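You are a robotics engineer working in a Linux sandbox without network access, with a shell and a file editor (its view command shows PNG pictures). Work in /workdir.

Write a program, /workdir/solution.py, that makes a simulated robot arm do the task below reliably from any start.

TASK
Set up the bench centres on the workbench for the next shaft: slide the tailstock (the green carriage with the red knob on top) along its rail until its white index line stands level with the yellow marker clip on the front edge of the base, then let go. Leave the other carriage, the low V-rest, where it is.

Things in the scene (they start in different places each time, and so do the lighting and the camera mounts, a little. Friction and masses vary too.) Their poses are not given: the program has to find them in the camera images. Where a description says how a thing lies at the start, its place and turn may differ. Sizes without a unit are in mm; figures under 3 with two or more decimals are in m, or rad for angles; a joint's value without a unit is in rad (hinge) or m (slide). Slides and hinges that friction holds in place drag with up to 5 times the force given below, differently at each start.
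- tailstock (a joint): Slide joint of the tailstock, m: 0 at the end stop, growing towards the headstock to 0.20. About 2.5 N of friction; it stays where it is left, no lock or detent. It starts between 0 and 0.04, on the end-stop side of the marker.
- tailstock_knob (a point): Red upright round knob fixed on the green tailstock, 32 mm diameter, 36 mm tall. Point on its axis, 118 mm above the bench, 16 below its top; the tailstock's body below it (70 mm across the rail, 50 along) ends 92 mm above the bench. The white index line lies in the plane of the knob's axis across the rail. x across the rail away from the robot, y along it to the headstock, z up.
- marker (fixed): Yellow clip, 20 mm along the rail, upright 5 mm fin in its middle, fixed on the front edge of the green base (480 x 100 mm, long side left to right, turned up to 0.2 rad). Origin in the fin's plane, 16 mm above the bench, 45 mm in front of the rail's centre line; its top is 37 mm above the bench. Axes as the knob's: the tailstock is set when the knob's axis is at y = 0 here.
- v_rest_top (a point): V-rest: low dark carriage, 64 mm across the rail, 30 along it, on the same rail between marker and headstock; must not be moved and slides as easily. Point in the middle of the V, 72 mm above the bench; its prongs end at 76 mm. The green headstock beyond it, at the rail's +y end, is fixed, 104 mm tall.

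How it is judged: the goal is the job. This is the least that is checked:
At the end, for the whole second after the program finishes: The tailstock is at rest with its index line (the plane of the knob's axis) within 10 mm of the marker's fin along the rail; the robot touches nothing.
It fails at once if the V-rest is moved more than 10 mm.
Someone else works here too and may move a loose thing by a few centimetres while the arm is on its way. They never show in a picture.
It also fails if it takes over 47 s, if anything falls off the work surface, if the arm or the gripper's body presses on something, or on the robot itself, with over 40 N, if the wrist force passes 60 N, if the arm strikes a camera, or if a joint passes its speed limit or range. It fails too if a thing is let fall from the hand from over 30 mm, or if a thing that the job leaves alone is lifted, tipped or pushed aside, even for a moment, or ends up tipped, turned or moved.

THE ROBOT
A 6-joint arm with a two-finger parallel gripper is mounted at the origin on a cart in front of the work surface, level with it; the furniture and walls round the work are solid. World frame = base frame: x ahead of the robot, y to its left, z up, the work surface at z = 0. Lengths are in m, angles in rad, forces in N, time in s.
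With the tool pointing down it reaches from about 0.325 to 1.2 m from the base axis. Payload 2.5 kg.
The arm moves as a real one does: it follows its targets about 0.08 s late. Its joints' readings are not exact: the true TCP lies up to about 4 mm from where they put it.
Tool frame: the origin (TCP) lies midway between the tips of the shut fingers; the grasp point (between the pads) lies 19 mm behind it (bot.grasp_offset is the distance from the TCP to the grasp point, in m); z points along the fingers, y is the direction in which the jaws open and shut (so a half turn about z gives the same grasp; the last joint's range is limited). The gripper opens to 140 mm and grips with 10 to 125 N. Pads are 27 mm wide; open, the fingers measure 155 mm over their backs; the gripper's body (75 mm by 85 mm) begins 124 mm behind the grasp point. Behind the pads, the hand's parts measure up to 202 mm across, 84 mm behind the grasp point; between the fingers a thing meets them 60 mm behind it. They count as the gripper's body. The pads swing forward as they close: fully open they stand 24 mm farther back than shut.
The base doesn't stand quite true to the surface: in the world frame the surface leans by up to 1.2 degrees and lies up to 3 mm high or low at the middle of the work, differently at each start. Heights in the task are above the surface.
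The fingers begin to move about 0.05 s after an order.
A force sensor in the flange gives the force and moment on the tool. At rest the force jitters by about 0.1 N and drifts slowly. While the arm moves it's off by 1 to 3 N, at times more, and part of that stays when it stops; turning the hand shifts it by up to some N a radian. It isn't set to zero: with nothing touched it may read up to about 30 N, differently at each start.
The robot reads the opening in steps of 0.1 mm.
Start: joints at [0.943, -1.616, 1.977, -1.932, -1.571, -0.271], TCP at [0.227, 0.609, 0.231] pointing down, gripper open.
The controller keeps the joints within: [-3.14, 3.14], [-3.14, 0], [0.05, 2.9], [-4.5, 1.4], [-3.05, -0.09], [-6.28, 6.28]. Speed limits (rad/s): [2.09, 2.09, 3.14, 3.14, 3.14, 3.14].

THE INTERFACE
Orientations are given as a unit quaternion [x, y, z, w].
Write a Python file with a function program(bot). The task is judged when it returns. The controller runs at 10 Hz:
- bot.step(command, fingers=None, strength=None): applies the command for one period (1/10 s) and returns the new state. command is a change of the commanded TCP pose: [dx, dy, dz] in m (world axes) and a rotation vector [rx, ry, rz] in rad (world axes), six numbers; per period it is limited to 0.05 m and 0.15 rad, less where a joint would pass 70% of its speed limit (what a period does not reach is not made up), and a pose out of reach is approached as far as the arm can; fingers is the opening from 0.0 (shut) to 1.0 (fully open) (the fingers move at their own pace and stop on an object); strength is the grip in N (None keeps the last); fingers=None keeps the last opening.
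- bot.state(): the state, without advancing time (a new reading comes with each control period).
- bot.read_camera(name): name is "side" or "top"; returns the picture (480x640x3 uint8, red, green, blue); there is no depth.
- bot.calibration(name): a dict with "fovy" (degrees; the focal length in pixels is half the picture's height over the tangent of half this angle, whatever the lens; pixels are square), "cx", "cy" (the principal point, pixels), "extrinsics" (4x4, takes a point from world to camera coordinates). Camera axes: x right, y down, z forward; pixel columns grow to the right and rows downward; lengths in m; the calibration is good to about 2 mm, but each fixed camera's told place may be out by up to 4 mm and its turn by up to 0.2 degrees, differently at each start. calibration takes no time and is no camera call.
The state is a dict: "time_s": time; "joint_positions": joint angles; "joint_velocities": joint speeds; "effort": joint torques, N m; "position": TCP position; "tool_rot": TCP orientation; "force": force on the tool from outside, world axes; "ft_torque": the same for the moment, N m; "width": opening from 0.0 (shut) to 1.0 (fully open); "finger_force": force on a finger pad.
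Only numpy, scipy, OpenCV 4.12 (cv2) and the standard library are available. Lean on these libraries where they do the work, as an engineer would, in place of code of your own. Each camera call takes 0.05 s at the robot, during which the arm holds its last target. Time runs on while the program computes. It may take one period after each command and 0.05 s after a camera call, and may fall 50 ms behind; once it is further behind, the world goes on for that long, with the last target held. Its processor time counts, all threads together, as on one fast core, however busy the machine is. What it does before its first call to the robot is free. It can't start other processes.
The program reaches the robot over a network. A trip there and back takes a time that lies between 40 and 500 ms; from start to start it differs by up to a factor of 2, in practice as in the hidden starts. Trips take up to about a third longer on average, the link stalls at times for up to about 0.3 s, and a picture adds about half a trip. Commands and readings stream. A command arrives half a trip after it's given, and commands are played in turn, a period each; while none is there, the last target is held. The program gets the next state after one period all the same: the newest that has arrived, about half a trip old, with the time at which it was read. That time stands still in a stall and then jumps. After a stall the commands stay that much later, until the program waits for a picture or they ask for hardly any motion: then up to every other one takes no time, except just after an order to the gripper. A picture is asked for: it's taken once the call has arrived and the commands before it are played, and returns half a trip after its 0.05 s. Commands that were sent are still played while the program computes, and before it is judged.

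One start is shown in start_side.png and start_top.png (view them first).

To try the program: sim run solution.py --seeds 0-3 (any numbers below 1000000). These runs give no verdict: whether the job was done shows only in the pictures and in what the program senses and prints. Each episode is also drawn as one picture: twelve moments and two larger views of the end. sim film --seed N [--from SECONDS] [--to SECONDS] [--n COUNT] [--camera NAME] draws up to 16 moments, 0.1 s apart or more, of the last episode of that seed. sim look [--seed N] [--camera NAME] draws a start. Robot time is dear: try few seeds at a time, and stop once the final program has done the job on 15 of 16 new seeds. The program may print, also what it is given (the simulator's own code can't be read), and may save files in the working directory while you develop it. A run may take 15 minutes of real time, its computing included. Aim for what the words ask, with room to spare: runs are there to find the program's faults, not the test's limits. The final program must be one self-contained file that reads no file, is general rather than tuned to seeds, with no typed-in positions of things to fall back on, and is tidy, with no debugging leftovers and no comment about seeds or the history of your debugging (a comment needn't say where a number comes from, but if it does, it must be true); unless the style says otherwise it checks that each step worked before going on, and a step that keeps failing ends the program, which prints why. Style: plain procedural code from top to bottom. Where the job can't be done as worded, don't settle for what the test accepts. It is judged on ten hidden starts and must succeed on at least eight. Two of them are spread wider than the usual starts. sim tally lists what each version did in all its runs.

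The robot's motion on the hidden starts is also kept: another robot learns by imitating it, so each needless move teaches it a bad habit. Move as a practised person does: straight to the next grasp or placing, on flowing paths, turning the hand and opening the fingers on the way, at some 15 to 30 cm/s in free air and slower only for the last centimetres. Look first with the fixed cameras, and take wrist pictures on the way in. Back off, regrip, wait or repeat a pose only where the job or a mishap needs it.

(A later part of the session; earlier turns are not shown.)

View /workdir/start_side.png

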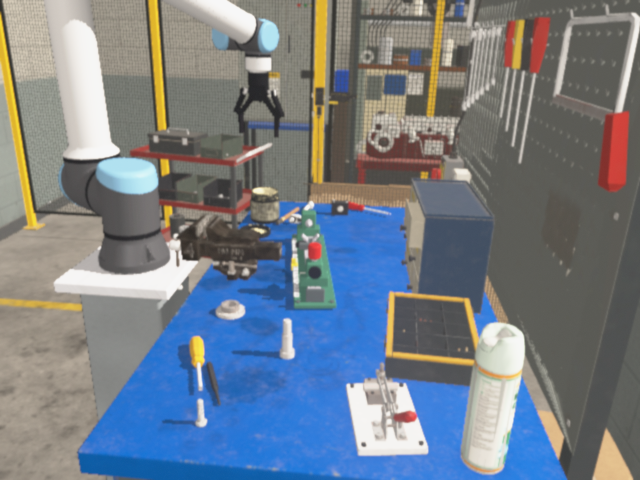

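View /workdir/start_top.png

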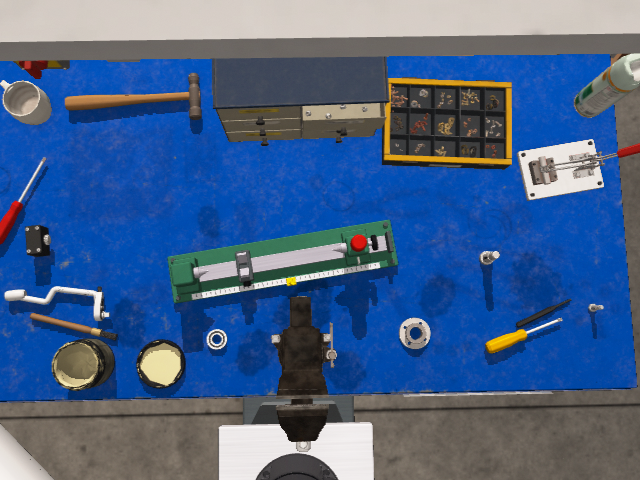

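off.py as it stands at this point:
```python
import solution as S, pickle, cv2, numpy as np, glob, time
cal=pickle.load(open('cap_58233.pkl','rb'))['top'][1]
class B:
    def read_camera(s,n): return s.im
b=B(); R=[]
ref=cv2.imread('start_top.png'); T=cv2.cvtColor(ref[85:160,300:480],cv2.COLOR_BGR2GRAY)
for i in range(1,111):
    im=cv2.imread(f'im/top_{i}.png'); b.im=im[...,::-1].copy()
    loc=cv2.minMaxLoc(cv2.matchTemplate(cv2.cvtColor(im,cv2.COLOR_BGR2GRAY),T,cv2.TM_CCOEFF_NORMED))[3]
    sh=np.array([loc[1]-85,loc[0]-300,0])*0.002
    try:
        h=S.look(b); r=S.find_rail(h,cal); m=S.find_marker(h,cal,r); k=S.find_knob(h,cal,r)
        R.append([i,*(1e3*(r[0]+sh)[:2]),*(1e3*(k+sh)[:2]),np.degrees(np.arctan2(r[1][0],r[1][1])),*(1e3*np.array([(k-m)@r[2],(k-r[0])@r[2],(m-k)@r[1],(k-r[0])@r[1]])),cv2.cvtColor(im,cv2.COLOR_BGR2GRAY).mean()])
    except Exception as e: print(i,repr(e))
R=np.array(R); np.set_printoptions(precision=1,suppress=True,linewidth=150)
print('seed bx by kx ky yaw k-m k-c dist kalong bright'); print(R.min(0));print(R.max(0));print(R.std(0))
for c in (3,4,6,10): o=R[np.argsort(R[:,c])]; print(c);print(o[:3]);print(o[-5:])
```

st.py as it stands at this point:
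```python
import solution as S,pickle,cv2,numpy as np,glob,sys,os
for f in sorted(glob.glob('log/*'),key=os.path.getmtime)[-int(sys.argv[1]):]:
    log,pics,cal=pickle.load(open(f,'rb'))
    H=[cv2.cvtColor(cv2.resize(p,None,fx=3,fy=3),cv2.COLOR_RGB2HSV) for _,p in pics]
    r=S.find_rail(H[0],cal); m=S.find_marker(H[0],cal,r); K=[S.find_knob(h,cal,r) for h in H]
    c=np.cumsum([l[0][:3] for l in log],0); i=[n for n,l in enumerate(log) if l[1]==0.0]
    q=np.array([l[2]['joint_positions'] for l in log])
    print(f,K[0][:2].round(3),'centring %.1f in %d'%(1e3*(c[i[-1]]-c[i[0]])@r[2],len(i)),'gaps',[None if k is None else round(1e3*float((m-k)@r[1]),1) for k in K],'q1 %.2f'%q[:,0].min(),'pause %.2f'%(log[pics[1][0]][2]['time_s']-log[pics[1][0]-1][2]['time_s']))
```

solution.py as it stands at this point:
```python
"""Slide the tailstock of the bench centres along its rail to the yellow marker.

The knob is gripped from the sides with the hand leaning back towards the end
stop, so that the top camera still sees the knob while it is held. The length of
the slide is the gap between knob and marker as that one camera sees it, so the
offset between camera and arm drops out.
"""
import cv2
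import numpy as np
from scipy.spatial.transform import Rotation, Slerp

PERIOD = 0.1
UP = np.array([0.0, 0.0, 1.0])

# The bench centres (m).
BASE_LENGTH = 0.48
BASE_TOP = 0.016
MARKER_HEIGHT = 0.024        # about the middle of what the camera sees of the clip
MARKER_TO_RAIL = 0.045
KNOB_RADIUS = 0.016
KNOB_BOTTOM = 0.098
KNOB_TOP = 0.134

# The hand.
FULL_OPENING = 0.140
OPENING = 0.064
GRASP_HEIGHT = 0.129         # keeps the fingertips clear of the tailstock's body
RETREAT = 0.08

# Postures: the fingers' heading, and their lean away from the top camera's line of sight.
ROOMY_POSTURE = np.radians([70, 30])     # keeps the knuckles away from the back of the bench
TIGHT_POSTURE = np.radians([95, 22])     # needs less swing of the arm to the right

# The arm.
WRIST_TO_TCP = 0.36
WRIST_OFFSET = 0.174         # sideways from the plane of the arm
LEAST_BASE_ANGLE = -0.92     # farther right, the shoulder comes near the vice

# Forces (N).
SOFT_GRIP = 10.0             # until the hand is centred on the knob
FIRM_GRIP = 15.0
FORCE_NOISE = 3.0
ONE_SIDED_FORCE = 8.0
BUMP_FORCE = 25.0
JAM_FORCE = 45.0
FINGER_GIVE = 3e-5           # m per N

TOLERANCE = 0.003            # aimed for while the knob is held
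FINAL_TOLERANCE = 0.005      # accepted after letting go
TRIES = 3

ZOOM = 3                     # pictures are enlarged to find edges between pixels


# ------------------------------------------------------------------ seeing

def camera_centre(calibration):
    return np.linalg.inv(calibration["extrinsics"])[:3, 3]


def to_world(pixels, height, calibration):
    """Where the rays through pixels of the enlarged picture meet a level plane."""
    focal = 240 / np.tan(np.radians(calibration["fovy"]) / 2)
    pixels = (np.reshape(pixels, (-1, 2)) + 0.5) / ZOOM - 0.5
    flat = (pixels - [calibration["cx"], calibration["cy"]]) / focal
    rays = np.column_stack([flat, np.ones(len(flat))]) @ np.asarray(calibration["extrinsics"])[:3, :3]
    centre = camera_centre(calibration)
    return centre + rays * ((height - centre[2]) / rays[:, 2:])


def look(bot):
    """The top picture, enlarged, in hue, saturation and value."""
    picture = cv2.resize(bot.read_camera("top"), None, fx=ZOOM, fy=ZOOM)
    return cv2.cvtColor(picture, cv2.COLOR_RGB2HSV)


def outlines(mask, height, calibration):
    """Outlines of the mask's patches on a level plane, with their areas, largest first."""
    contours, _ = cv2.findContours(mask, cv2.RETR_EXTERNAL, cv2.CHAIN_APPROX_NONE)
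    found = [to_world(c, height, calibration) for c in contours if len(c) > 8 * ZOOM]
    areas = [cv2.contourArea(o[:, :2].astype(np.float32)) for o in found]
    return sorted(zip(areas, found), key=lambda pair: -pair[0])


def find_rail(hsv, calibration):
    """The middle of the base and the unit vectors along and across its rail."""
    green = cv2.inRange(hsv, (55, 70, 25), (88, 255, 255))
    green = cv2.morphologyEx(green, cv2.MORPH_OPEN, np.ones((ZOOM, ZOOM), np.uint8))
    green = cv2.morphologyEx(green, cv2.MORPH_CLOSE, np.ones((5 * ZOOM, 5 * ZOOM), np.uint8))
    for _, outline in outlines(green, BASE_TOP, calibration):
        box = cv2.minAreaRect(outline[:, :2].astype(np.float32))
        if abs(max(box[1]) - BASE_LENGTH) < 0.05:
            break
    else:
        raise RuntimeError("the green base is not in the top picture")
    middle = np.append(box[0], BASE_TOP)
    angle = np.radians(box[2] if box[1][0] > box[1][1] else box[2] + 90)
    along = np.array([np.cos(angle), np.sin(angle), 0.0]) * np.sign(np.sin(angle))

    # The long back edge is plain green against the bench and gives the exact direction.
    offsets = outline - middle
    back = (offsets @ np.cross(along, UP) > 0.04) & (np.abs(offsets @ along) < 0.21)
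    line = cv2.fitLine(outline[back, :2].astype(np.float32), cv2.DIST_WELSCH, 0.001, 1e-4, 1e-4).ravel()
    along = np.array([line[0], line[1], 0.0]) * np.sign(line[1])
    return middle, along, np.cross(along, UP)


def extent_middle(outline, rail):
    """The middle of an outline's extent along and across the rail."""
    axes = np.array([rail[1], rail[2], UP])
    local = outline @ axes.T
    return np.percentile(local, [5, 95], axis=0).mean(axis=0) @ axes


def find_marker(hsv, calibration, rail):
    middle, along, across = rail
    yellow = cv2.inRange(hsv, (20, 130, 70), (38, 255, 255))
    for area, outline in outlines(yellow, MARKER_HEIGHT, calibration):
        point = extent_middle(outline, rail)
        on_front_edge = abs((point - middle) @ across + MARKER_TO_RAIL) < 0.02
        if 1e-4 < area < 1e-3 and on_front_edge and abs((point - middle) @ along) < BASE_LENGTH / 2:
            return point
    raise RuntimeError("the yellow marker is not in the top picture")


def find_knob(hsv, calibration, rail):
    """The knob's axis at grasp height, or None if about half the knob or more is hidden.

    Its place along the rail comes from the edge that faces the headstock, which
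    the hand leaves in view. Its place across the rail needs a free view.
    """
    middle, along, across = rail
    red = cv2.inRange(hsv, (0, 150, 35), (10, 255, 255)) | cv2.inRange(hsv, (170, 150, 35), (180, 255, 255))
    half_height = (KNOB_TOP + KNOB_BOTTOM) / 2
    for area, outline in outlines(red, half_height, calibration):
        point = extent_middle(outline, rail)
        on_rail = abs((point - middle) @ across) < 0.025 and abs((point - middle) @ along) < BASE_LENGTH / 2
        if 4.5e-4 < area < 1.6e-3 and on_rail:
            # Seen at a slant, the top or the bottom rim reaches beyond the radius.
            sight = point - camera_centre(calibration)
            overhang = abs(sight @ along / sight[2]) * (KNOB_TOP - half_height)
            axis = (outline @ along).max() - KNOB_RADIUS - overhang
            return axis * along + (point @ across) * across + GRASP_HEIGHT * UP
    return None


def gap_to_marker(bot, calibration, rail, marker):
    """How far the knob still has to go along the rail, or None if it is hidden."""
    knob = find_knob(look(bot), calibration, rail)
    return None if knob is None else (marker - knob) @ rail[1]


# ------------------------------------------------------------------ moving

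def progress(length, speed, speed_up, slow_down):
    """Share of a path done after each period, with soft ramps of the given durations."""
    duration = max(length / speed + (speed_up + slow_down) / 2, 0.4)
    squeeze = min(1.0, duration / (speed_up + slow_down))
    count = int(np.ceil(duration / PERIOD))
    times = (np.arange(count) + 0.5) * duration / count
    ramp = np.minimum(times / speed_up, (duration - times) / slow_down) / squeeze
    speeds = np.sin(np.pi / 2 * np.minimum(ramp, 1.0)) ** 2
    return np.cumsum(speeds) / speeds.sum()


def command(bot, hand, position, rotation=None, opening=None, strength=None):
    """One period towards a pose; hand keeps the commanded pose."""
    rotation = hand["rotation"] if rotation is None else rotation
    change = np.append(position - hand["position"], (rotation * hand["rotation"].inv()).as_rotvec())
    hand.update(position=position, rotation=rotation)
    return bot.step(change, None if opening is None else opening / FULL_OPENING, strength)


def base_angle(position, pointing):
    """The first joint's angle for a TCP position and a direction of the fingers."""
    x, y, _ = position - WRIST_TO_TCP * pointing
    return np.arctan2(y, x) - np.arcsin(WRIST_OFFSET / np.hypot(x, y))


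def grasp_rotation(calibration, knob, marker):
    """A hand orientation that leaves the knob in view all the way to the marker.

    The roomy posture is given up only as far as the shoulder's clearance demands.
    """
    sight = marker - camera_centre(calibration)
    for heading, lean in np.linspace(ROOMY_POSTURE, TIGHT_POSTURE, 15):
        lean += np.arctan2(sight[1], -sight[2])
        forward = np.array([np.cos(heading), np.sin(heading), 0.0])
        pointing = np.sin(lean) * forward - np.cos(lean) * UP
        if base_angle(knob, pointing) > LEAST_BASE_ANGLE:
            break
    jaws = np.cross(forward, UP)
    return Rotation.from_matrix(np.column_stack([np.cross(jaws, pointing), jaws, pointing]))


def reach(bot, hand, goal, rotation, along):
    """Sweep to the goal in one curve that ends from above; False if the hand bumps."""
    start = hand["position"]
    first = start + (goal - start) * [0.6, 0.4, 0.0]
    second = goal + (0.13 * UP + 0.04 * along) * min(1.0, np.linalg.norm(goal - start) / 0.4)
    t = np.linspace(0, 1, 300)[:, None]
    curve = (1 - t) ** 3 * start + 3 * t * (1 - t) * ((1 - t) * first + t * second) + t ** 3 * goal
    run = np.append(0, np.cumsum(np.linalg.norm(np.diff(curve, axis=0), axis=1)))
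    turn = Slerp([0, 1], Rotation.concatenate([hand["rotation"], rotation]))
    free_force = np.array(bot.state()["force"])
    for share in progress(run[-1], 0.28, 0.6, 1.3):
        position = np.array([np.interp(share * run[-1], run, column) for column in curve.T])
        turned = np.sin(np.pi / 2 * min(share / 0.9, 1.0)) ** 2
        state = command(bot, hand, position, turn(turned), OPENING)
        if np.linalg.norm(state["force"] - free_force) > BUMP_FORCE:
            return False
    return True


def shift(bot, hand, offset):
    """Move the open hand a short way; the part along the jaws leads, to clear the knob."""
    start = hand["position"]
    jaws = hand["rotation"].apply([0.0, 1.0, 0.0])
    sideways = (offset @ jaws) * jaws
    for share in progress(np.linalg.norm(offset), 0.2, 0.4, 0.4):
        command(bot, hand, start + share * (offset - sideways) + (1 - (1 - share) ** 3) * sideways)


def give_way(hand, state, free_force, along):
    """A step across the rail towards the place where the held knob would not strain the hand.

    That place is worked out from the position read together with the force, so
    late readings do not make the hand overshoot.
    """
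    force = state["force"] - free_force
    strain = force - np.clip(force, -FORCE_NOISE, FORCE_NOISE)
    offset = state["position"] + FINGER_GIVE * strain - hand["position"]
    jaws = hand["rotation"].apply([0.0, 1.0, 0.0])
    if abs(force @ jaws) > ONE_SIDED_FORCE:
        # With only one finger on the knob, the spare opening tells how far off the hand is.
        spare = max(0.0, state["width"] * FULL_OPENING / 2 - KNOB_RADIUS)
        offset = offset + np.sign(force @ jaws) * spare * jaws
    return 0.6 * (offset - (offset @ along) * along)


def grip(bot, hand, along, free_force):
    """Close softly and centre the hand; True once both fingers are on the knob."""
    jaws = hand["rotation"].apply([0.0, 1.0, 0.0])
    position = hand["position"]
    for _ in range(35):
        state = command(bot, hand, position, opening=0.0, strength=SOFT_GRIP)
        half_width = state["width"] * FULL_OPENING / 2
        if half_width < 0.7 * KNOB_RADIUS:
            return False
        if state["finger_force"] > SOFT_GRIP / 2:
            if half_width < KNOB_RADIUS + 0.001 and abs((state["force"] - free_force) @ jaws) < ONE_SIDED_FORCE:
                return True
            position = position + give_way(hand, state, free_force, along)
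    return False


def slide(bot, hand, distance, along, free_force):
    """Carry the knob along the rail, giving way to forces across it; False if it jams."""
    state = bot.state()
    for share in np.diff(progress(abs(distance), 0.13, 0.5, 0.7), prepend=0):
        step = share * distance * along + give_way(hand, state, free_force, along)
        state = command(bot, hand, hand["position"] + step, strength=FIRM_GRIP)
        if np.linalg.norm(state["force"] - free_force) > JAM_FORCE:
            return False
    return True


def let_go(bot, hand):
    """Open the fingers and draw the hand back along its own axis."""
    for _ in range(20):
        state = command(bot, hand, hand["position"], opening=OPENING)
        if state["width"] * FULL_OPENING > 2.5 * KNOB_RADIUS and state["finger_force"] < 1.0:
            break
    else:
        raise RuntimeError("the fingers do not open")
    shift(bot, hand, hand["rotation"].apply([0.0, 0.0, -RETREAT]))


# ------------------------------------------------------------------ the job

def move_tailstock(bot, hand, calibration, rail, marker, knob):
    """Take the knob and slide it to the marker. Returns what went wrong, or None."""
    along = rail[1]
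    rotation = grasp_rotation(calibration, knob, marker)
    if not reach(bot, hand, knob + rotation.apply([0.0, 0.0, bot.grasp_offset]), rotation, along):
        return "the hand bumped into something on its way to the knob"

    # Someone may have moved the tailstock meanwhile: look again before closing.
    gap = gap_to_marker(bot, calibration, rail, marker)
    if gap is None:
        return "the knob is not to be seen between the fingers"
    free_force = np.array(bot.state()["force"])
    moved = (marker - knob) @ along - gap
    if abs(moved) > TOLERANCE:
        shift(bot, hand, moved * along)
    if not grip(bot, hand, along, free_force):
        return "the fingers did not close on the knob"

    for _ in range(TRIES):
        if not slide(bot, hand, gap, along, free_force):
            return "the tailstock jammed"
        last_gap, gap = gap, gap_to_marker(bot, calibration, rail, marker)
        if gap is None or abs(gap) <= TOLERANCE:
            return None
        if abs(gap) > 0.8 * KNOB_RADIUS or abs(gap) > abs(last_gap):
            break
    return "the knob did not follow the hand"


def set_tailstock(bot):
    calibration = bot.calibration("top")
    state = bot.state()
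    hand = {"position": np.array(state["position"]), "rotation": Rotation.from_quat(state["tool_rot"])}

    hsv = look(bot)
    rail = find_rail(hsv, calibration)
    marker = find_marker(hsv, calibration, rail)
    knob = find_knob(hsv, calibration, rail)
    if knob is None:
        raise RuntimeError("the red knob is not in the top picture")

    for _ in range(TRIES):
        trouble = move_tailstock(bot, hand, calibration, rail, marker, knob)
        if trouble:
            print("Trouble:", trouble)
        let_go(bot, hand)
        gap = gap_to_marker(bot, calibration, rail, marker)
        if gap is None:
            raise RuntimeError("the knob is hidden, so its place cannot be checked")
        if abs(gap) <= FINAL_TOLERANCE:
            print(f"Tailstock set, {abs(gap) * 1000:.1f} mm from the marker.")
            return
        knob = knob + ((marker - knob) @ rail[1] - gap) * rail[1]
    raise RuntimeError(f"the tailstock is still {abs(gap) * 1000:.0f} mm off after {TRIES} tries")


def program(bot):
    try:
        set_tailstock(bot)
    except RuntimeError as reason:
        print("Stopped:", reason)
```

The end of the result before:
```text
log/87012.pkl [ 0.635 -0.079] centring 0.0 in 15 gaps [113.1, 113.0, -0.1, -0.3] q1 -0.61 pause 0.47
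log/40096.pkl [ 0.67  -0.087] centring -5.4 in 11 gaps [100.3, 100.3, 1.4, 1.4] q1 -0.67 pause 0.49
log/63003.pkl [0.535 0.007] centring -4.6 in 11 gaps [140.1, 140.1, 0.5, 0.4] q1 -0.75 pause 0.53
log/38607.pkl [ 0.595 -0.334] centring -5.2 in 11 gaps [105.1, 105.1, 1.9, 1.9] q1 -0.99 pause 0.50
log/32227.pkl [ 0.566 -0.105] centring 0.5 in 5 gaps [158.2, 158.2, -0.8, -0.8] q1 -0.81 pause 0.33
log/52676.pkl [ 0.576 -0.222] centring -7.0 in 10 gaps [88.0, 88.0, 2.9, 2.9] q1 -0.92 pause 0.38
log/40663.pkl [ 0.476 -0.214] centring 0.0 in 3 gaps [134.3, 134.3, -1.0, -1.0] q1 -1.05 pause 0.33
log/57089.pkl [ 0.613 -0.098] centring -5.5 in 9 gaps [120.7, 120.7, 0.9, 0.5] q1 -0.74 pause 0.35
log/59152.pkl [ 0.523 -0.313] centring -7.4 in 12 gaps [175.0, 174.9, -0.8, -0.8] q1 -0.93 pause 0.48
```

```bash
cd /workdir; python3 - <<'E'
s=open('solution.py').read()
s=s.replace('''    Its place along the rail comes from the edge that faces the headstock, which
    the hand leaves in view. Its place across the rail needs a free view.
''','''    It is measured from the rim's far edge and from the edge that faces the
    headstock, which the hand leaves in view.
''')
s=s.replace('''            overhang = abs(sight @ along / sight[2]) * (KNOB_TOP - half_height)
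            axis = (outline @ along).max() - KNOB_RADIUS - overhang
            return axis * along + (point @ across) * across + GRASP_HEIGHT * UP
''','''            axes = np.array([along, across])
            overhang = np.abs(axes @ sight / sight[2]) * (KNOB_TOP - half_height)
            place = (outline @ axes.T).max(axis=0) - KNOB_RADIUS - overhang
            return place @ axes + GRASP_HEIGHT * UP
''')
open('solution.py','w').write(s)
E
cat solution.py; python3 off.py | head -5; cat solution.py wrap.txt > dev.py; sim run dev.py --seeds 200-203; python3 st.py 4
```

```text
"""Slide the tailstock of the bench centres along its rail to the yellow marker.

The knob is gripped from the sides with the hand leaning back towards the end
stop, so that the top camera still sees the knob while it is held. The length of
the slide is the gap between knob and marker as that one camera sees it, so the
offset between camera and arm drops out.
"""
import cv2
import numpy as np
from scipy.spatial.transform import Rotation, Slerp

PERIOD = 0.1
UP = np.array([0.0, 0.0, 1.0])

# The bench centres (m).
BASE_LENGTH = 0.48
BASE_TOP = 0.016
MARKER_HEIGHT = 0.024        # about the middle of what the camera sees of the clip
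MARKER_TO_RAIL = 0.045
KNOB_RADIUS = 0.016
KNOB_BOTTOM = 0.098
KNOB_TOP = 0.134

# The hand.
FULL_OPENING = 0.140
OPENING = 0.064
GRASP_HEIGHT = 0.129         # keeps the fingertips clear of the tailstock's body
RETREAT = 0.08

# Postures: the fingers' heading, and their lean away from the top camera's line of sight.
ROOMY_POSTURE = np.radians([70, 30])     # keeps the knuckles away from the back of the bench
TIGHT_POSTURE = np.radians([95, 22])     # needs less swing of the arm to the right

# The arm.
WRIST_TO_TCP = 0.36
WRIST_OFFSET = 0.174         # sideways from the plane of the arm
LEAST_BASE_ANGLE = -0.92     # farther right, the shoulder comes near the vice

# Forces (N).
SOFT_GRIP = 10.0             # until the hand is centred on the knob
FIRM_GRIP = 15.0
FORCE_NOISE = 3.0
ONE_SIDED_FORCE = 8.0
BUMP_FORCE = 25.0
JAM_FORCE = 45.0
FINGER_GIVE = 3e-5           # m per N

TOLERANCE = 0.003            # aimed for while the knob is held
FINAL_TOLERANCE = 0.005      # accepted after letting go
TRIES = 3

ZOOM = 3                     # pictures are enlarged to find edges between pixels


# ------------------------------------------------------------------ seeing

def camera_centre(calibration):
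    return np.linalg.inv(calibration["extrinsics"])[:3, 3]


def to_world(pixels, height, calibration):
    """Where the rays through pixels of the enlarged picture meet a level plane."""
    focal = 240 / np.tan(np.radians(calibration["fovy"]) / 2)
    pixels = (np.reshape(pixels, (-1, 2)) + 0.5) / ZOOM - 0.5
    flat = (pixels - [calibration["cx"], calibration["cy"]]) / focal
    rays = np.column_stack([flat, np.ones(len(flat))]) @ np.asarray(calibration["extrinsics"])[:3, :3]
    centre = camera_centre(calibration)
    return centre + rays * ((height - centre[2]) / rays[:, 2:])


def look(bot):
    """The top picture, enlarged, in hue, saturation and value."""
    picture = cv2.resize(bot.read_camera("top"), None, fx=ZOOM, fy=ZOOM)
    return cv2.cvtColor(picture, cv2.COLOR_RGB2HSV)


def outlines(mask, height, calibration):
    """Outlines of the mask's patches on a level plane, with their areas, largest first."""
    contours, _ = cv2.findContours(mask, cv2.RETR_EXTERNAL, cv2.CHAIN_APPROX_NONE)
    found = [to_world(c, height, calibration) for c in contours if len(c) > 8 * ZOOM]
    areas = [cv2.contourArea(o[:, :2].astype(np.float32)) for o in found]
    return sorted(zip(areas, found), key=lambda pair: -pair[0])


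def find_rail(hsv, calibration):
    """The middle of the base and the unit vectors along and across its rail."""
    green = cv2.inRange(hsv, (55, 70, 25), (88, 255, 255))
    green = cv2.morphologyEx(green, cv2.MORPH_OPEN, np.ones((ZOOM, ZOOM), np.uint8))
    green = cv2.morphologyEx(green, cv2.MORPH_CLOSE, np.ones((5 * ZOOM, 5 * ZOOM), np.uint8))
    for _, outline in outlines(green, BASE_TOP, calibration):
        box = cv2.minAreaRect(outline[:, :2].astype(np.float32))
        if abs(max(box[1]) - BASE_LENGTH) < 0.05:
            break
    else:
        raise RuntimeError("the green base is not in the top picture")
    middle = np.append(box[0], BASE_TOP)
    angle = np.radians(box[2] if box[1][0] > box[1][1] else box[2] + 90)
    along = np.array([np.cos(angle), np.sin(angle), 0.0]) * np.sign(np.sin(angle))

    # The long back edge is plain green against the bench and gives the exact direction.
    offsets = outline - middle
    back = (offsets @ np.cross(along, UP) > 0.04) & (np.abs(offsets @ along) < 0.21)
    line = cv2.fitLine(outline[back, :2].astype(np.float32), cv2.DIST_WELSCH, 0.001, 1e-4, 1e-4).ravel()
    along = np.array([line[0], line[1], 0.0]) * np.sign(line[1])
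    return middle, along, np.cross(along, UP)


def extent_middle(outline, rail):
    """The middle of an outline's extent along and across the rail."""
    axes = np.array([rail[1], rail[2], UP])
    local = outline @ axes.T
    return np.percentile(local, [5, 95], axis=0).mean(axis=0) @ axes


def find_marker(hsv, calibration, rail):
    middle, along, across = rail
    yellow = cv2.inRange(hsv, (20, 130, 70), (38, 255, 255))
    for area, outline in outlines(yellow, MARKER_HEIGHT, calibration):
        point = extent_middle(outline, rail)
        on_front_edge = abs((point - middle) @ across + MARKER_TO_RAIL) < 0.02
        if 1e-4 < area < 1e-3 and on_front_edge and abs((point - middle) @ along) < BASE_LENGTH / 2:
            return point
    raise RuntimeError("the yellow marker is not in the top picture")


def find_knob(hsv, calibration, rail):
    """The knob's axis at grasp height, or None if about half the knob or more is hidden.

    It is measured from the rim's far edge and from the edge that faces the
    headstock, which the hand leaves in view.
    """
    middle, along, across = rail
    red = cv2.inRange(hsv, (0, 150, 35), (10, 255, 255)) | cv2.inRange(hsv, (170, 150, 35), (180, 255, 255))
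    half_height = (KNOB_TOP + KNOB_BOTTOM) / 2
    for area, outline in outlines(red, half_height, calibration):
        point = extent_middle(outline, rail)
        on_rail = abs((point - middle) @ across) < 0.025 and abs((point - middle) @ along) < BASE_LENGTH / 2
        if 4.5e-4 < area < 1.6e-3 and on_rail:
            # Seen at a slant, the top or the bottom rim reaches beyond the radius.
            sight = point - camera_centre(calibration)
            axes = np.array([along, across])
            overhang = np.abs(axes @ sight / sight[2]) * (KNOB_TOP - half_height)
            place = (outline @ axes.T).max(axis=0) - KNOB_RADIUS - overhang
            return place @ axes + GRASP_HEIGHT * UP
    return None


def gap_to_marker(bot, calibration, rail, marker):
    """How far the knob still has to go along the rail, or None if it is hidden."""
    knob = find_knob(look(bot), calibration, rail)
    return None if knob is None else (marker - knob) @ rail[1]


# ------------------------------------------------------------------ moving

def progress(length, speed, speed_up, slow_down):
    """Share of a path done after each period, with soft ramps of the given durations."""
    duration = max(length / speed + (speed_up + slow_down) / 2, 0.4)
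    squeeze = min(1.0, duration / (speed_up + slow_down))
    count = int(np.ceil(duration / PERIOD))
    times = (np.arange(count) + 0.5) * duration / count
    ramp = np.minimum(times / speed_up, (duration - times) / slow_down) / squeeze
    speeds = np.sin(np.pi / 2 * np.minimum(ramp, 1.0)) ** 2
    return np.cumsum(speeds) / speeds.sum()


def command(bot, hand, position, rotation=None, opening=None, strength=None):
    """One period towards a pose; hand keeps the commanded pose."""
    rotation = hand["rotation"] if rotation is None else rotation
    change = np.append(position - hand["position"], (rotation * hand["rotation"].inv()).as_rotvec())
    hand.update(position=position, rotation=rotation)
    return bot.step(change, None if opening is None else opening / FULL_OPENING, strength)


def base_angle(position, pointing):
    """The first joint's angle for a TCP position and a direction of the fingers."""
    x, y, _ = position - WRIST_TO_TCP * pointing
    return np.arctan2(y, x) - np.arcsin(WRIST_OFFSET / np.hypot(x, y))


def grasp_rotation(calibration, knob, marker):
    """A hand orientation that leaves the knob in view all the way to the marker.

    The roomy posture is given up only as far as the shoulder's clearance demands.
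    """
    sight = marker - camera_centre(calibration)
    for heading, lean in np.linspace(ROOMY_POSTURE, TIGHT_POSTURE, 15):
        lean += np.arctan2(sight[1], -sight[2])
        forward = np.array([np.cos(heading), np.sin(heading), 0.0])
        pointing = np.sin(lean) * forward - np.cos(lean) * UP
        if base_angle(knob, pointing) > LEAST_BASE_ANGLE:
            break
    jaws = np.cross(forward, UP)
    return Rotation.from_matrix(np.column_stack([np.cross(jaws, pointing), jaws, pointing]))


def reach(bot, hand, goal, rotation, along):
    """Sweep to the goal in one curve that ends from above; False if the hand bumps."""
    start = hand["position"]
    first = start + (goal - start) * [0.6, 0.4, 0.0]
    second = goal + (0.13 * UP + 0.04 * along) * min(1.0, np.linalg.norm(goal - start) / 0.4)
    t = np.linspace(0, 1, 300)[:, None]
    curve = (1 - t) ** 3 * start + 3 * t * (1 - t) * ((1 - t) * first + t * second) + t ** 3 * goal
    run = np.append(0, np.cumsum(np.linalg.norm(np.diff(curve, axis=0), axis=1)))
    turn = Slerp([0, 1], Rotation.concatenate([hand["rotation"], rotation]))
    free_force = np.array(bot.state()["force"])
    for share in progress(run[-1], 0.28, 0.6, 1.3):
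        position = np.array([np.interp(share * run[-1], run, column) for column in curve.T])
        turned = np.sin(np.pi / 2 * min(share / 0.9, 1.0)) ** 2
        state = command(bot, hand, position, turn(turned), OPENING)
        if np.linalg.norm(state["force"] - free_force) > BUMP_FORCE:
            return False
    return True


def shift(bot, hand, offset):
    """Move the open hand a short way; the part along the jaws leads, to clear the knob."""
    start = hand["position"]
    jaws = hand["rotation"].apply([0.0, 1.0, 0.0])
    sideways = (offset @ jaws) * jaws
    for share in progress(np.linalg.norm(offset), 0.2, 0.4, 0.4):
        command(bot, hand, start + share * (offset - sideways) + (1 - (1 - share) ** 3) * sideways)


def give_way(hand, state, free_force, along):
    """A step across the rail towards the place where the held knob would not strain the hand.

    That place is worked out from the position read together with the force, so
    late readings do not make the hand overshoot.
    """
    force = state["force"] - free_force
    strain = force - np.clip(force, -FORCE_NOISE, FORCE_NOISE)
    offset = state["position"] + FINGER_GIVE * strain - hand["position"]
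    jaws = hand["rotation"].apply([0.0, 1.0, 0.0])
    if abs(force @ jaws) > ONE_SIDED_FORCE:
        # With only one finger on the knob, the spare opening tells how far off the hand is.
        spare = max(0.0, state["width"] * FULL_OPENING / 2 - KNOB_RADIUS)
        offset = offset + np.sign(force @ jaws) * spare * jaws
    return 0.6 * (offset - (offset @ along) * along)


def grip(bot, hand, along, free_force):
    """Close softly and centre the hand; True once both fingers are on the knob."""
    jaws = hand["rotation"].apply([0.0, 1.0, 0.0])
    position = hand["position"]
    for _ in range(35):
        state = command(bot, hand, position, opening=0.0, strength=SOFT_GRIP)
        half_width = state["width"] * FULL_OPENING / 2
        if half_width < 0.7 * KNOB_RADIUS:
            return False
        if state["finger_force"] > SOFT_GRIP / 2:
            if half_width < KNOB_RADIUS + 0.001 and abs((state["force"] - free_force) @ jaws) < ONE_SIDED_FORCE:
                return True
            position = position + give_way(hand, state, free_force, along)
    return False


def slide(bot, hand, distance, along, free_force):
    """Carry the knob along the rail, giving way to forces across it; False if it jams."""
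    state = bot.state()
    for share in np.diff(progress(abs(distance), 0.13, 0.5, 0.7), prepend=0):
        step = share * distance * along + give_way(hand, state, free_force, along)
        state = command(bot, hand, hand["position"] + step, strength=FIRM_GRIP)
        if np.linalg.norm(state["force"] - free_force) > JAM_FORCE:
            return False
    return True


def let_go(bot, hand):
    """Open the fingers and draw the hand back along its own axis."""
    for _ in range(20):
        state = command(bot, hand, hand["position"], opening=OPENING)
        if state["width"] * FULL_OPENING > 2.5 * KNOB_RADIUS and state["finger_force"] < 1.0:
            break
    else:
        raise RuntimeError("the fingers do not open")
    shift(bot, hand, hand["rotation"].apply([0.0, 0.0, -RETREAT]))


# ------------------------------------------------------------------ the job

def move_tailstock(bot, hand, calibration, rail, marker, knob):
    """Take the knob and slide it to the marker. Returns what went wrong, or None."""
    along = rail[1]
    rotation = grasp_rotation(calibration, knob, marker)
    if not reach(bot, hand, knob + rotation.apply([0.0, 0.0, bot.grasp_offset]), rotation, along):
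        return "the hand bumped into something on its way to the knob"

    # Someone may have moved the tailstock meanwhile: look again before closing.
    gap = gap_to_marker(bot, calibration, rail, marker)
    if gap is None:
        return "the knob is not to be seen between the fingers"
    free_force = np.array(bot.state()["force"])
    moved = (marker - knob) @ along - gap
    if abs(moved) > TOLERANCE:
        shift(bot, hand, moved * along)
    if not grip(bot, hand, along, free_force):
        return "the fingers did not close on the knob"

    for _ in range(TRIES):
        if not slide(bot, hand, gap, along, free_force):
            return "the tailstock jammed"
        last_gap, gap = gap, gap_to_marker(bot, calibration, rail, marker)
        if gap is None or abs(gap) <= TOLERANCE:
            return None
        if abs(gap) > 0.8 * KNOB_RADIUS or abs(gap) > abs(last_gap):
            break
    return "the knob did not follow the hand"


def set_tailstock(bot):
    calibration = bot.calibration("top")
    state = bot.state()
    hand = {"position": np.array(state["position"]), "rotation": Rotation.from_quat(state["tool_rot"])}

    hsv = look(bot)
    rail = find_rail(hsv, calibration)
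    marker = find_marker(hsv, calibration, rail)
    knob = find_knob(hsv, calibration, rail)
    if knob is None:
        raise RuntimeError("the red knob is not in the top picture")

    for _ in range(TRIES):
        trouble = move_tailstock(bot, hand, calibration, rail, marker, knob)
        if trouble:
            print("Trouble:", trouble)
        let_go(bot, hand)
        gap = gap_to_marker(bot, calibration, rail, marker)
        if gap is None:
            raise RuntimeError("the knob is hidden, so its place cannot be checked")
        if abs(gap) <= FINAL_TOLERANCE:
            print(f"Tailstock set, {abs(gap) * 1000:.1f} mm from the marker.")
            return
        knob = knob + ((marker - knob) @ rail[1] - gap) * rail[1]
    raise RuntimeError(f"the tailstock is still {abs(gap) * 1000:.0f} mm off after {TRIES} tries")


def program(bot):
    try:
        set_tailstock(bot)
    except RuntimeError as reason:
        print("Stopped:", reason)
seed bx by kx ky yaw k-m k-c dist kalong bright
[   1.   467.9 -139.8  484.3 -303.8  -11.6   42.3   -3.9   68.7 -183.7   79.2]
[ 110.   662.7  198.7  669.1   38.4   11.7   48.5    2.6  176.  -138.1  104.2]
[31.8 44.9 77.2 42.2 79.1  6.5  1.5  1.5 25.8 11.   5.4]
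3
seed 200: ran (10.97 s)
  peaks (forces smoothed over 0.04 s; joint_speed as a share of its limit): {'wrist_N': 23.96, 'joint_speed': 0.4}
  printed:
    Tailstock set, 0.9 mm from the marker.
    log/20176.pkl
seed 201: ran (9.65 s)
  peaks (forces smoothed over 0.04 s; joint_speed as a share of its limit): {'wrist_N': 24.42, 'joint_speed': 0.41}
  printed:
    Tailstock set, 0.6 mm from the marker.
    log/42480.pkl
seed 202: ran (10.73 s)
  peaks (forces smoothed over 0.04 s; joint_speed as a share of its limit): {'wrist_N': 26.46, 'joint_speed': 0.41}
  printed:
    Tailstock set, 2.3 mm from the marker.
    log/82627.pkl
seed 203: ran (10.7 s)
  peaks (forces smoothed over 0.04 s; joint_speed as a share of its limit): {'wrist_N': 21.79, 'joint_speed': 0.42}
  printed:
    Tailstock set, 0.9 mm from the marker.
    log/69419.pkl
seed 200 drawn, picture: /workdir/pics/film_17_200.png
seed 201 drawn, picture: /workdir/pics/film_17_201.png
seed 202 drawn, picture: /workdir/pics/film_17_202.png
seed 203 drawn, picture: /workdir/pics/film_17_203.png
4 run
log/42480.pkl [ 0.595 -0.038] centring -1.1 in 7 gaps [107.3, 107.3, 0.6, 0.6] q1 -0.70 pause 0.38
log/82627.pkl [ 0.574 -0.235] centring -5.4 in 11 gaps [129.5, 129.5, 2.2, 2.3] q1 -0.91 pause 0.40
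log/69419.pkl [ 0.525 -0.232] centring -1.2 in 8 gaps [142.9, 143.0, -1.0, -0.9] q1 -0.91 pause 0.60
log/20176.pkl [ 0.588 -0.27 ] centring -1.7 in 9 gaps [144.0, 144.4, -0.6, -0.9] q1 -0.91 pause 0.48
```

```bash
cd /workdir; sim run solution.py --seeds 204-209 | grep -v drawn; sim run solution.py --seeds 210-215 | grep -v drawn
python3 - <<'E'
import cv2,numpy as np,glob
out=[]
for s in range(200,216):
    im=cv2.imread(glob.glob(f'pics/film_*_{s}.png')[0])[675:,:600]
    h=cv2.cvtColor(im,cv2.COLOR_BGR2HSV); g=cv2.dilate(cv2.inRange(h,(60,90,60),(85,255,255)),np.ones((15,15)))
    y=cv2.inRange(h,(23,150,110),(35,255,255))&g; y[:150]=0; y[:,420:]=0; y[310:]=0
    n,l,st,c=cv2.connectedComponentsWithStats(y); u,v=c[1+st[1:,4].argmax()].astype(int)
    t=cv2.resize(im[v-50:v+15,u-60:u+30],None,fx=5,fy=5,interpolation=cv2.INTER_CUBIC); cv2.putText(t,str(s),(5,25),0,.8,(255,255,255),2); out.append(t)
cv2.imwrite('z.png',np.vstack([np.hstack(out[i:i+4]) for i in range(0,16,4)]))
E
```

View /workdir/z.png

```text
seed 204: ran (9.89 s)
  peaks (forces smoothed over 0.04 s; joint_speed as a share of its limit): {'wrist_N': 26.25, 'joint_speed': 0.38}
  printed:
    Tailstock set, 1.3 mm from the marker.
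seed 205: ran (9.89 s)
  peaks (forces smoothed over 0.04 s; joint_speed as a share of its limit): {'wrist_N': 7.58, 'joint_speed': 0.39}
  printed:
    Tailstock set, 0.1 mm from the marker.
seed 206: ran (9.6 s)
  peaks (forces smoothed over 0.04 s; joint_speed as a share of its limit): {'wrist_N': 18.14, 'joint_speed': 0.43}
  printed:
    Tailstock set, 0.6 mm from the marker.
seed 207: ran (9.41 s)
  peaks (forces smoothed over 0.04 s; joint_speed as a share of its limit): {'wrist_N': 25.01, 'joint_speed': 0.47}
  printed:
    Tailstock set, 0.2 mm from the marker.
seed 208: ran (10.52 s)
  peaks (forces smoothed over 0.04 s; joint_speed as a share of its limit): {'wrist_N': 25.1, 'joint_speed': 0.38}
  printed:
    Tailstock set, 0.7 mm from the marker.
seed 209: ran (10.14 s)
  peaks (forces smoothed over 0.04 s; joint_speed as a share of its limit): {'wrist_N': 16.08, 'joint_speed': 0.45}
  printed:
    Tailstock set, 1.0 mm from the marker.
6 run
seed 210: ran (9.7 s)
  peaks (forces smoothed over 0.04 s; joint_speed as a share of its limit): {'wrist_N': 23.89, 'joint_speed': 0.37}
  printed:
    Tailstock set, 1.1 mm from the marker.
seed 211: ran (10.99 s)
  peaks (forces smoothed over 0.04 s; joint_speed as a share of its limit): {'wrist_N': 24.35, 'joint_speed': 0.49}
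  printed:
    Tailstock set, 0.5 mm from the marker.
seed 212: ran (9.67 s)
  peaks (forces smoothed over 0.04 s; joint_speed as a share of its limit): {'wrist_N': 24.77, 'joint_speed': 0.47}
  printed:
    Tailstock set, 0.6 mm from the marker.
seed 213: ran (9.99 s)
  peaks (forces smoothed over 0.04 s; joint_speed as a share of its limit): {'wrist_N': 18.19, 'joint_speed': 0.52}
  printed:
    Tailstock set, 0.8 mm from the marker.
seed 214: ran (10.46 s)
  peaks (forces smoothed over 0.04 s; joint_speed as a share of its limit): {'wrist_N': 26.5, 'joint_speed': 0.51}
  printed:
    Tailstock set, 0.5 mm from the marker.
seed 215: ran (10.14 s)
  peaks (forces smoothed over 0.04 s; joint_speed as a share of its limit): {'wrist_N': 20.87, 'joint_speed': 0.39}
  printed:
    Tailstock set, 1.1 mm from the marker.
6 run
Traceback (most recent call last):
  File "<stdin>", line 7, in <module>
ValueError: attempt to get argmax of an empty sequence
```

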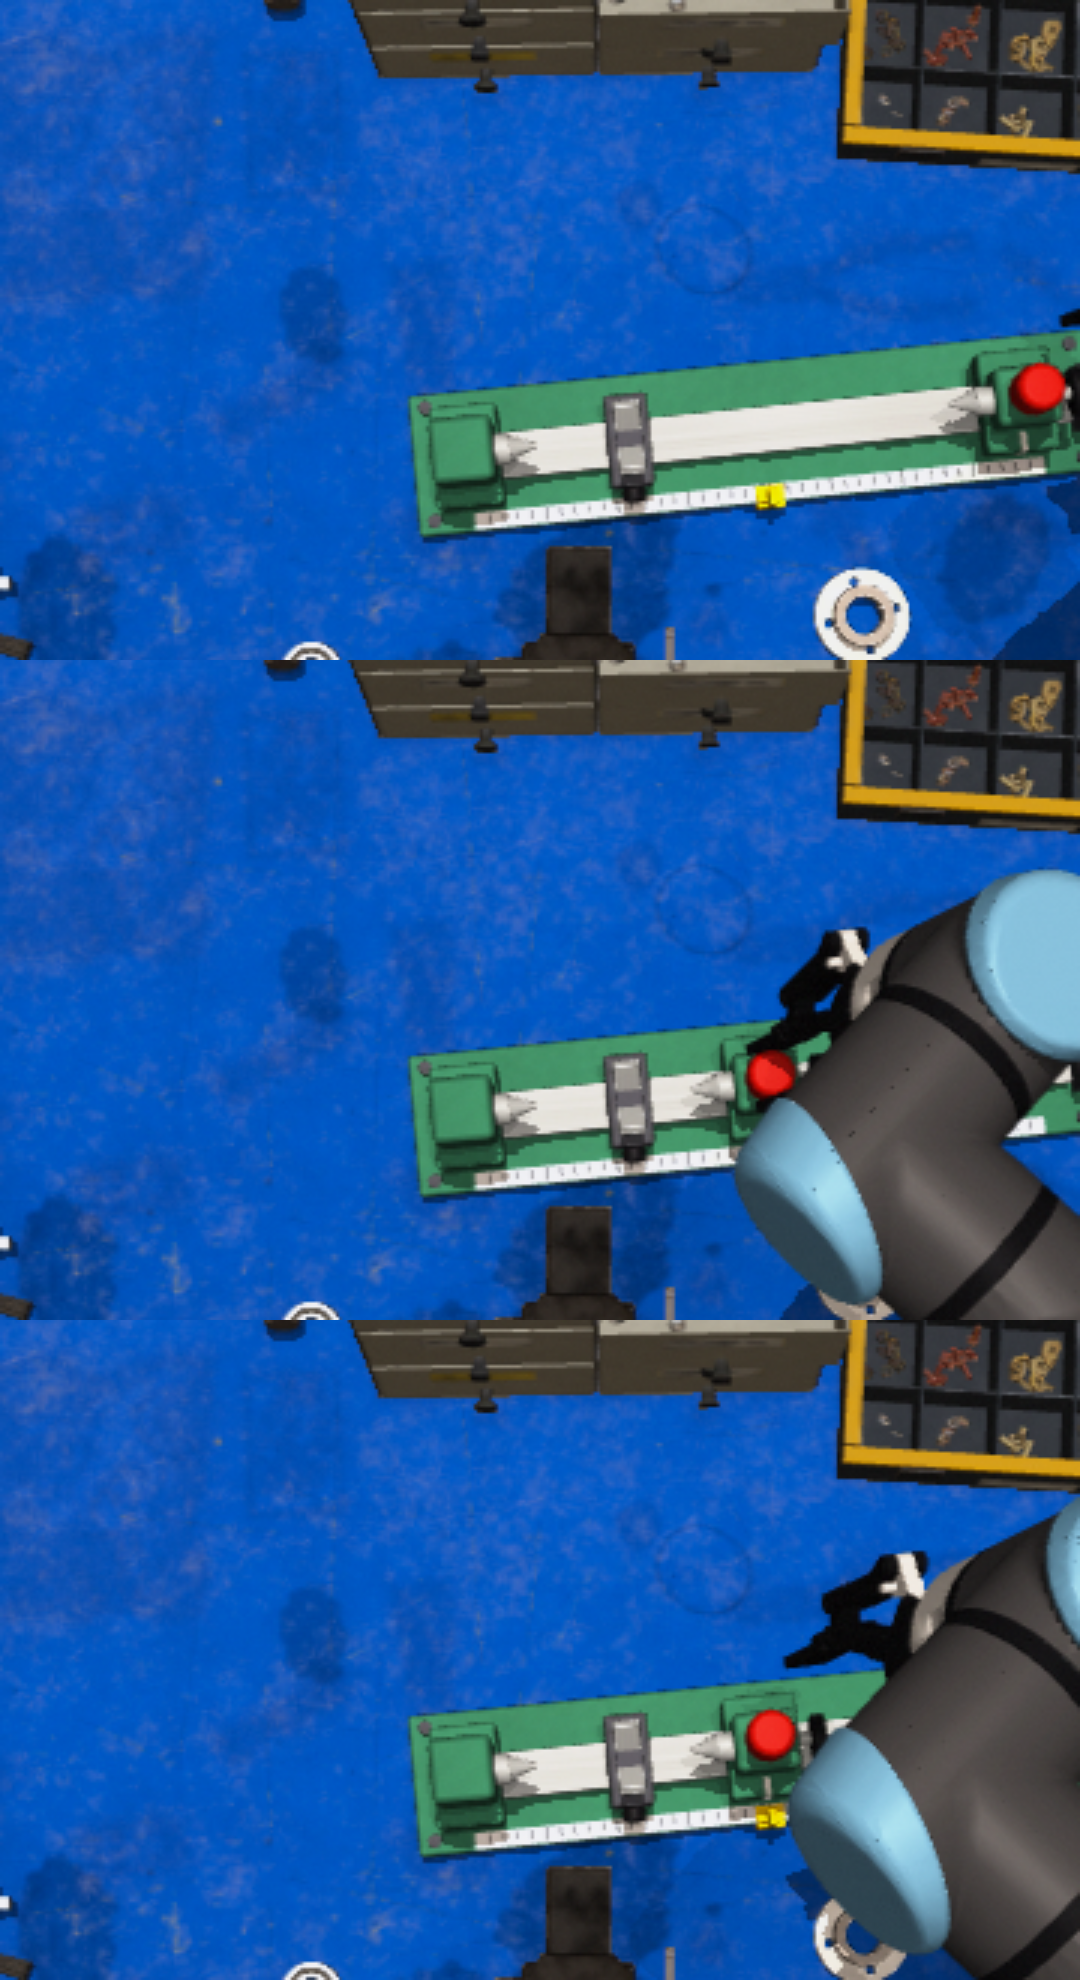

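```bash
cd /workdir; python3 - <<'E'
import cv2,numpy as np,glob
out=[]
for s in range(200,216):
    im=cv2.imread(glob.glob(f'pics/film_*_{s}.png')[0])[675:,:600]
    h=cv2.cvtColor(im,cv2.COLOR_BGR2HSV)
    y=cv2.inRange(h,(0,170,90),(7,255,255))|cv2.inRange(h,(173,170,90),(180,255,255)); y[:130]=0; y[:,420:]=0; y[:,120:][310:]=0; y[:,:120]=0
    n,l,st,c=cv2.connectedComponentsWithStats(y); u,v=c[1+st[1:,4].argmax()].astype(int)
    t=cv2.resize(im[v-25:v+50,u-85:u+30],None,fx=4,fy=4,interpolation=cv2.INTER_CUBIC); cv2.putText(t,str(s),(5,25),0,.8,(255,255,255),2); out.append(t)
cv2.imwrite('z.png',np.vstack([np.hstack(out[i:i+4]) for i in range(0,16,4)]))
E
sim tally
```

View /workdir/z.png

```text
version 1, probe.py: 1 runs, on seeds 0; peak wrist force 0 N, highest fall 0 mm, largest shift of a thing to be left alone 0 mm
version 2, dev.py: 1 runs, on seeds 1; peak wrist force 24 N, highest fall 0 mm, largest shift of a thing to be left alone 0 mm
version 3, dev.py: 2 runs, on seeds 7,107; peak wrist force 50 N, highest fall 0 mm, largest shift of a thing to be left alone 0 mm
version 4, dev.py: 2 runs, on seeds 7,107; peak wrist force 31 N, highest fall 0 mm, largest shift of a thing to be left alone 0 mm
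version 5, dist.py: 1 runs, on seeds 43; peak wrist force 24 N, highest fall 0 mm, largest shift of a thing to be left alone 0 mm
version 6, dist.py: 1 runs, on seeds 9; peak wrist force 24 N, highest fall 0 mm, largest shift of a thing to be left alone 0 mm
version 7, dev.py: 4 runs, on seeds 36,46,55,100; peak wrist force 30 N, highest fall 0 mm, largest shift of a thing to be left alone 0 mm
version 8, dist.py: 1 runs, on seeds 9; peak wrist force 24 N, highest fall 0 mm, largest shift of a thing to be left alone 0 mm
version 9, dev.py: 4 runs, on seeds 200-203; peak wrist force 26 N, highest fall 0 mm, largest shift of a thing to be left alone 0 mm
version 10, solution.py as it stands: 12 runs, on seeds 204-215; peak wrist force 26 N, highest fall 0 mm, largest shift of a thing to be left alone 0 mm
```

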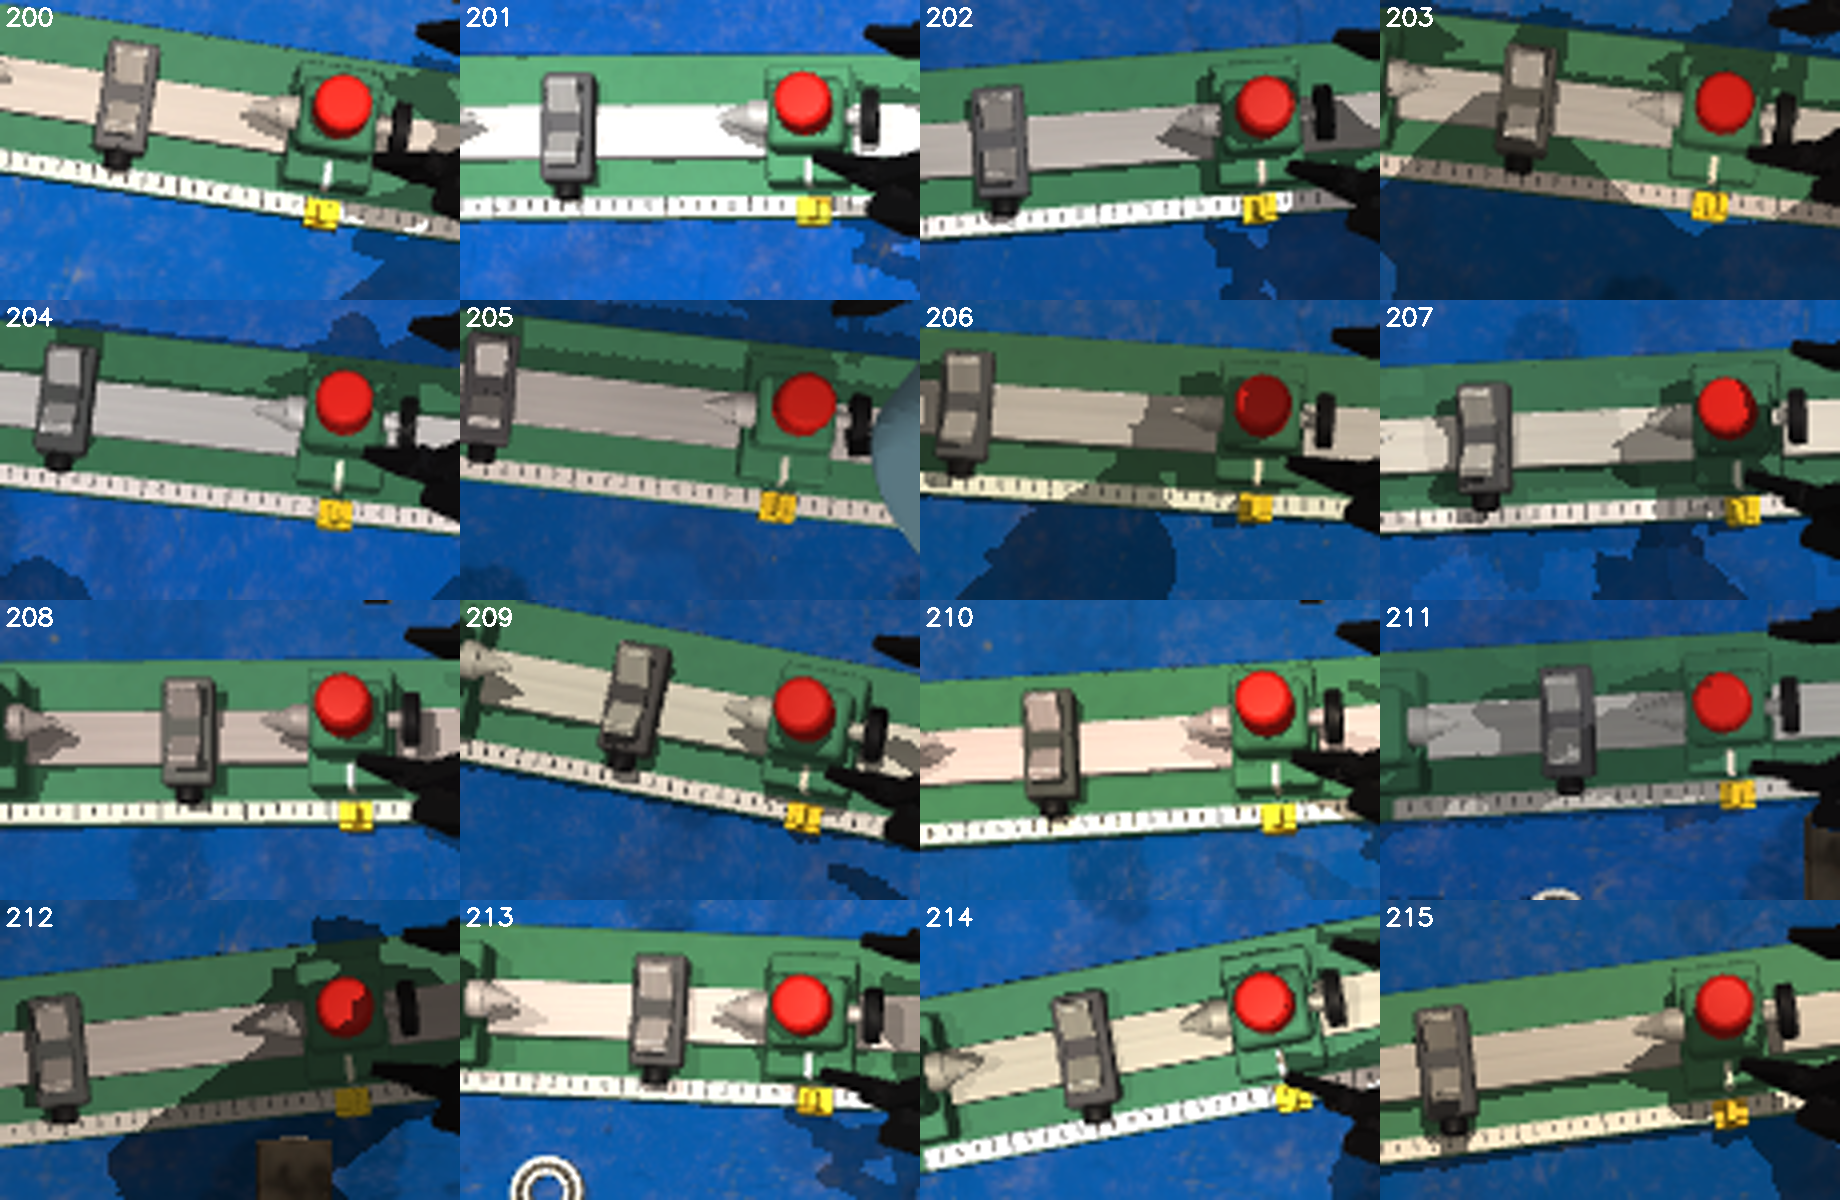

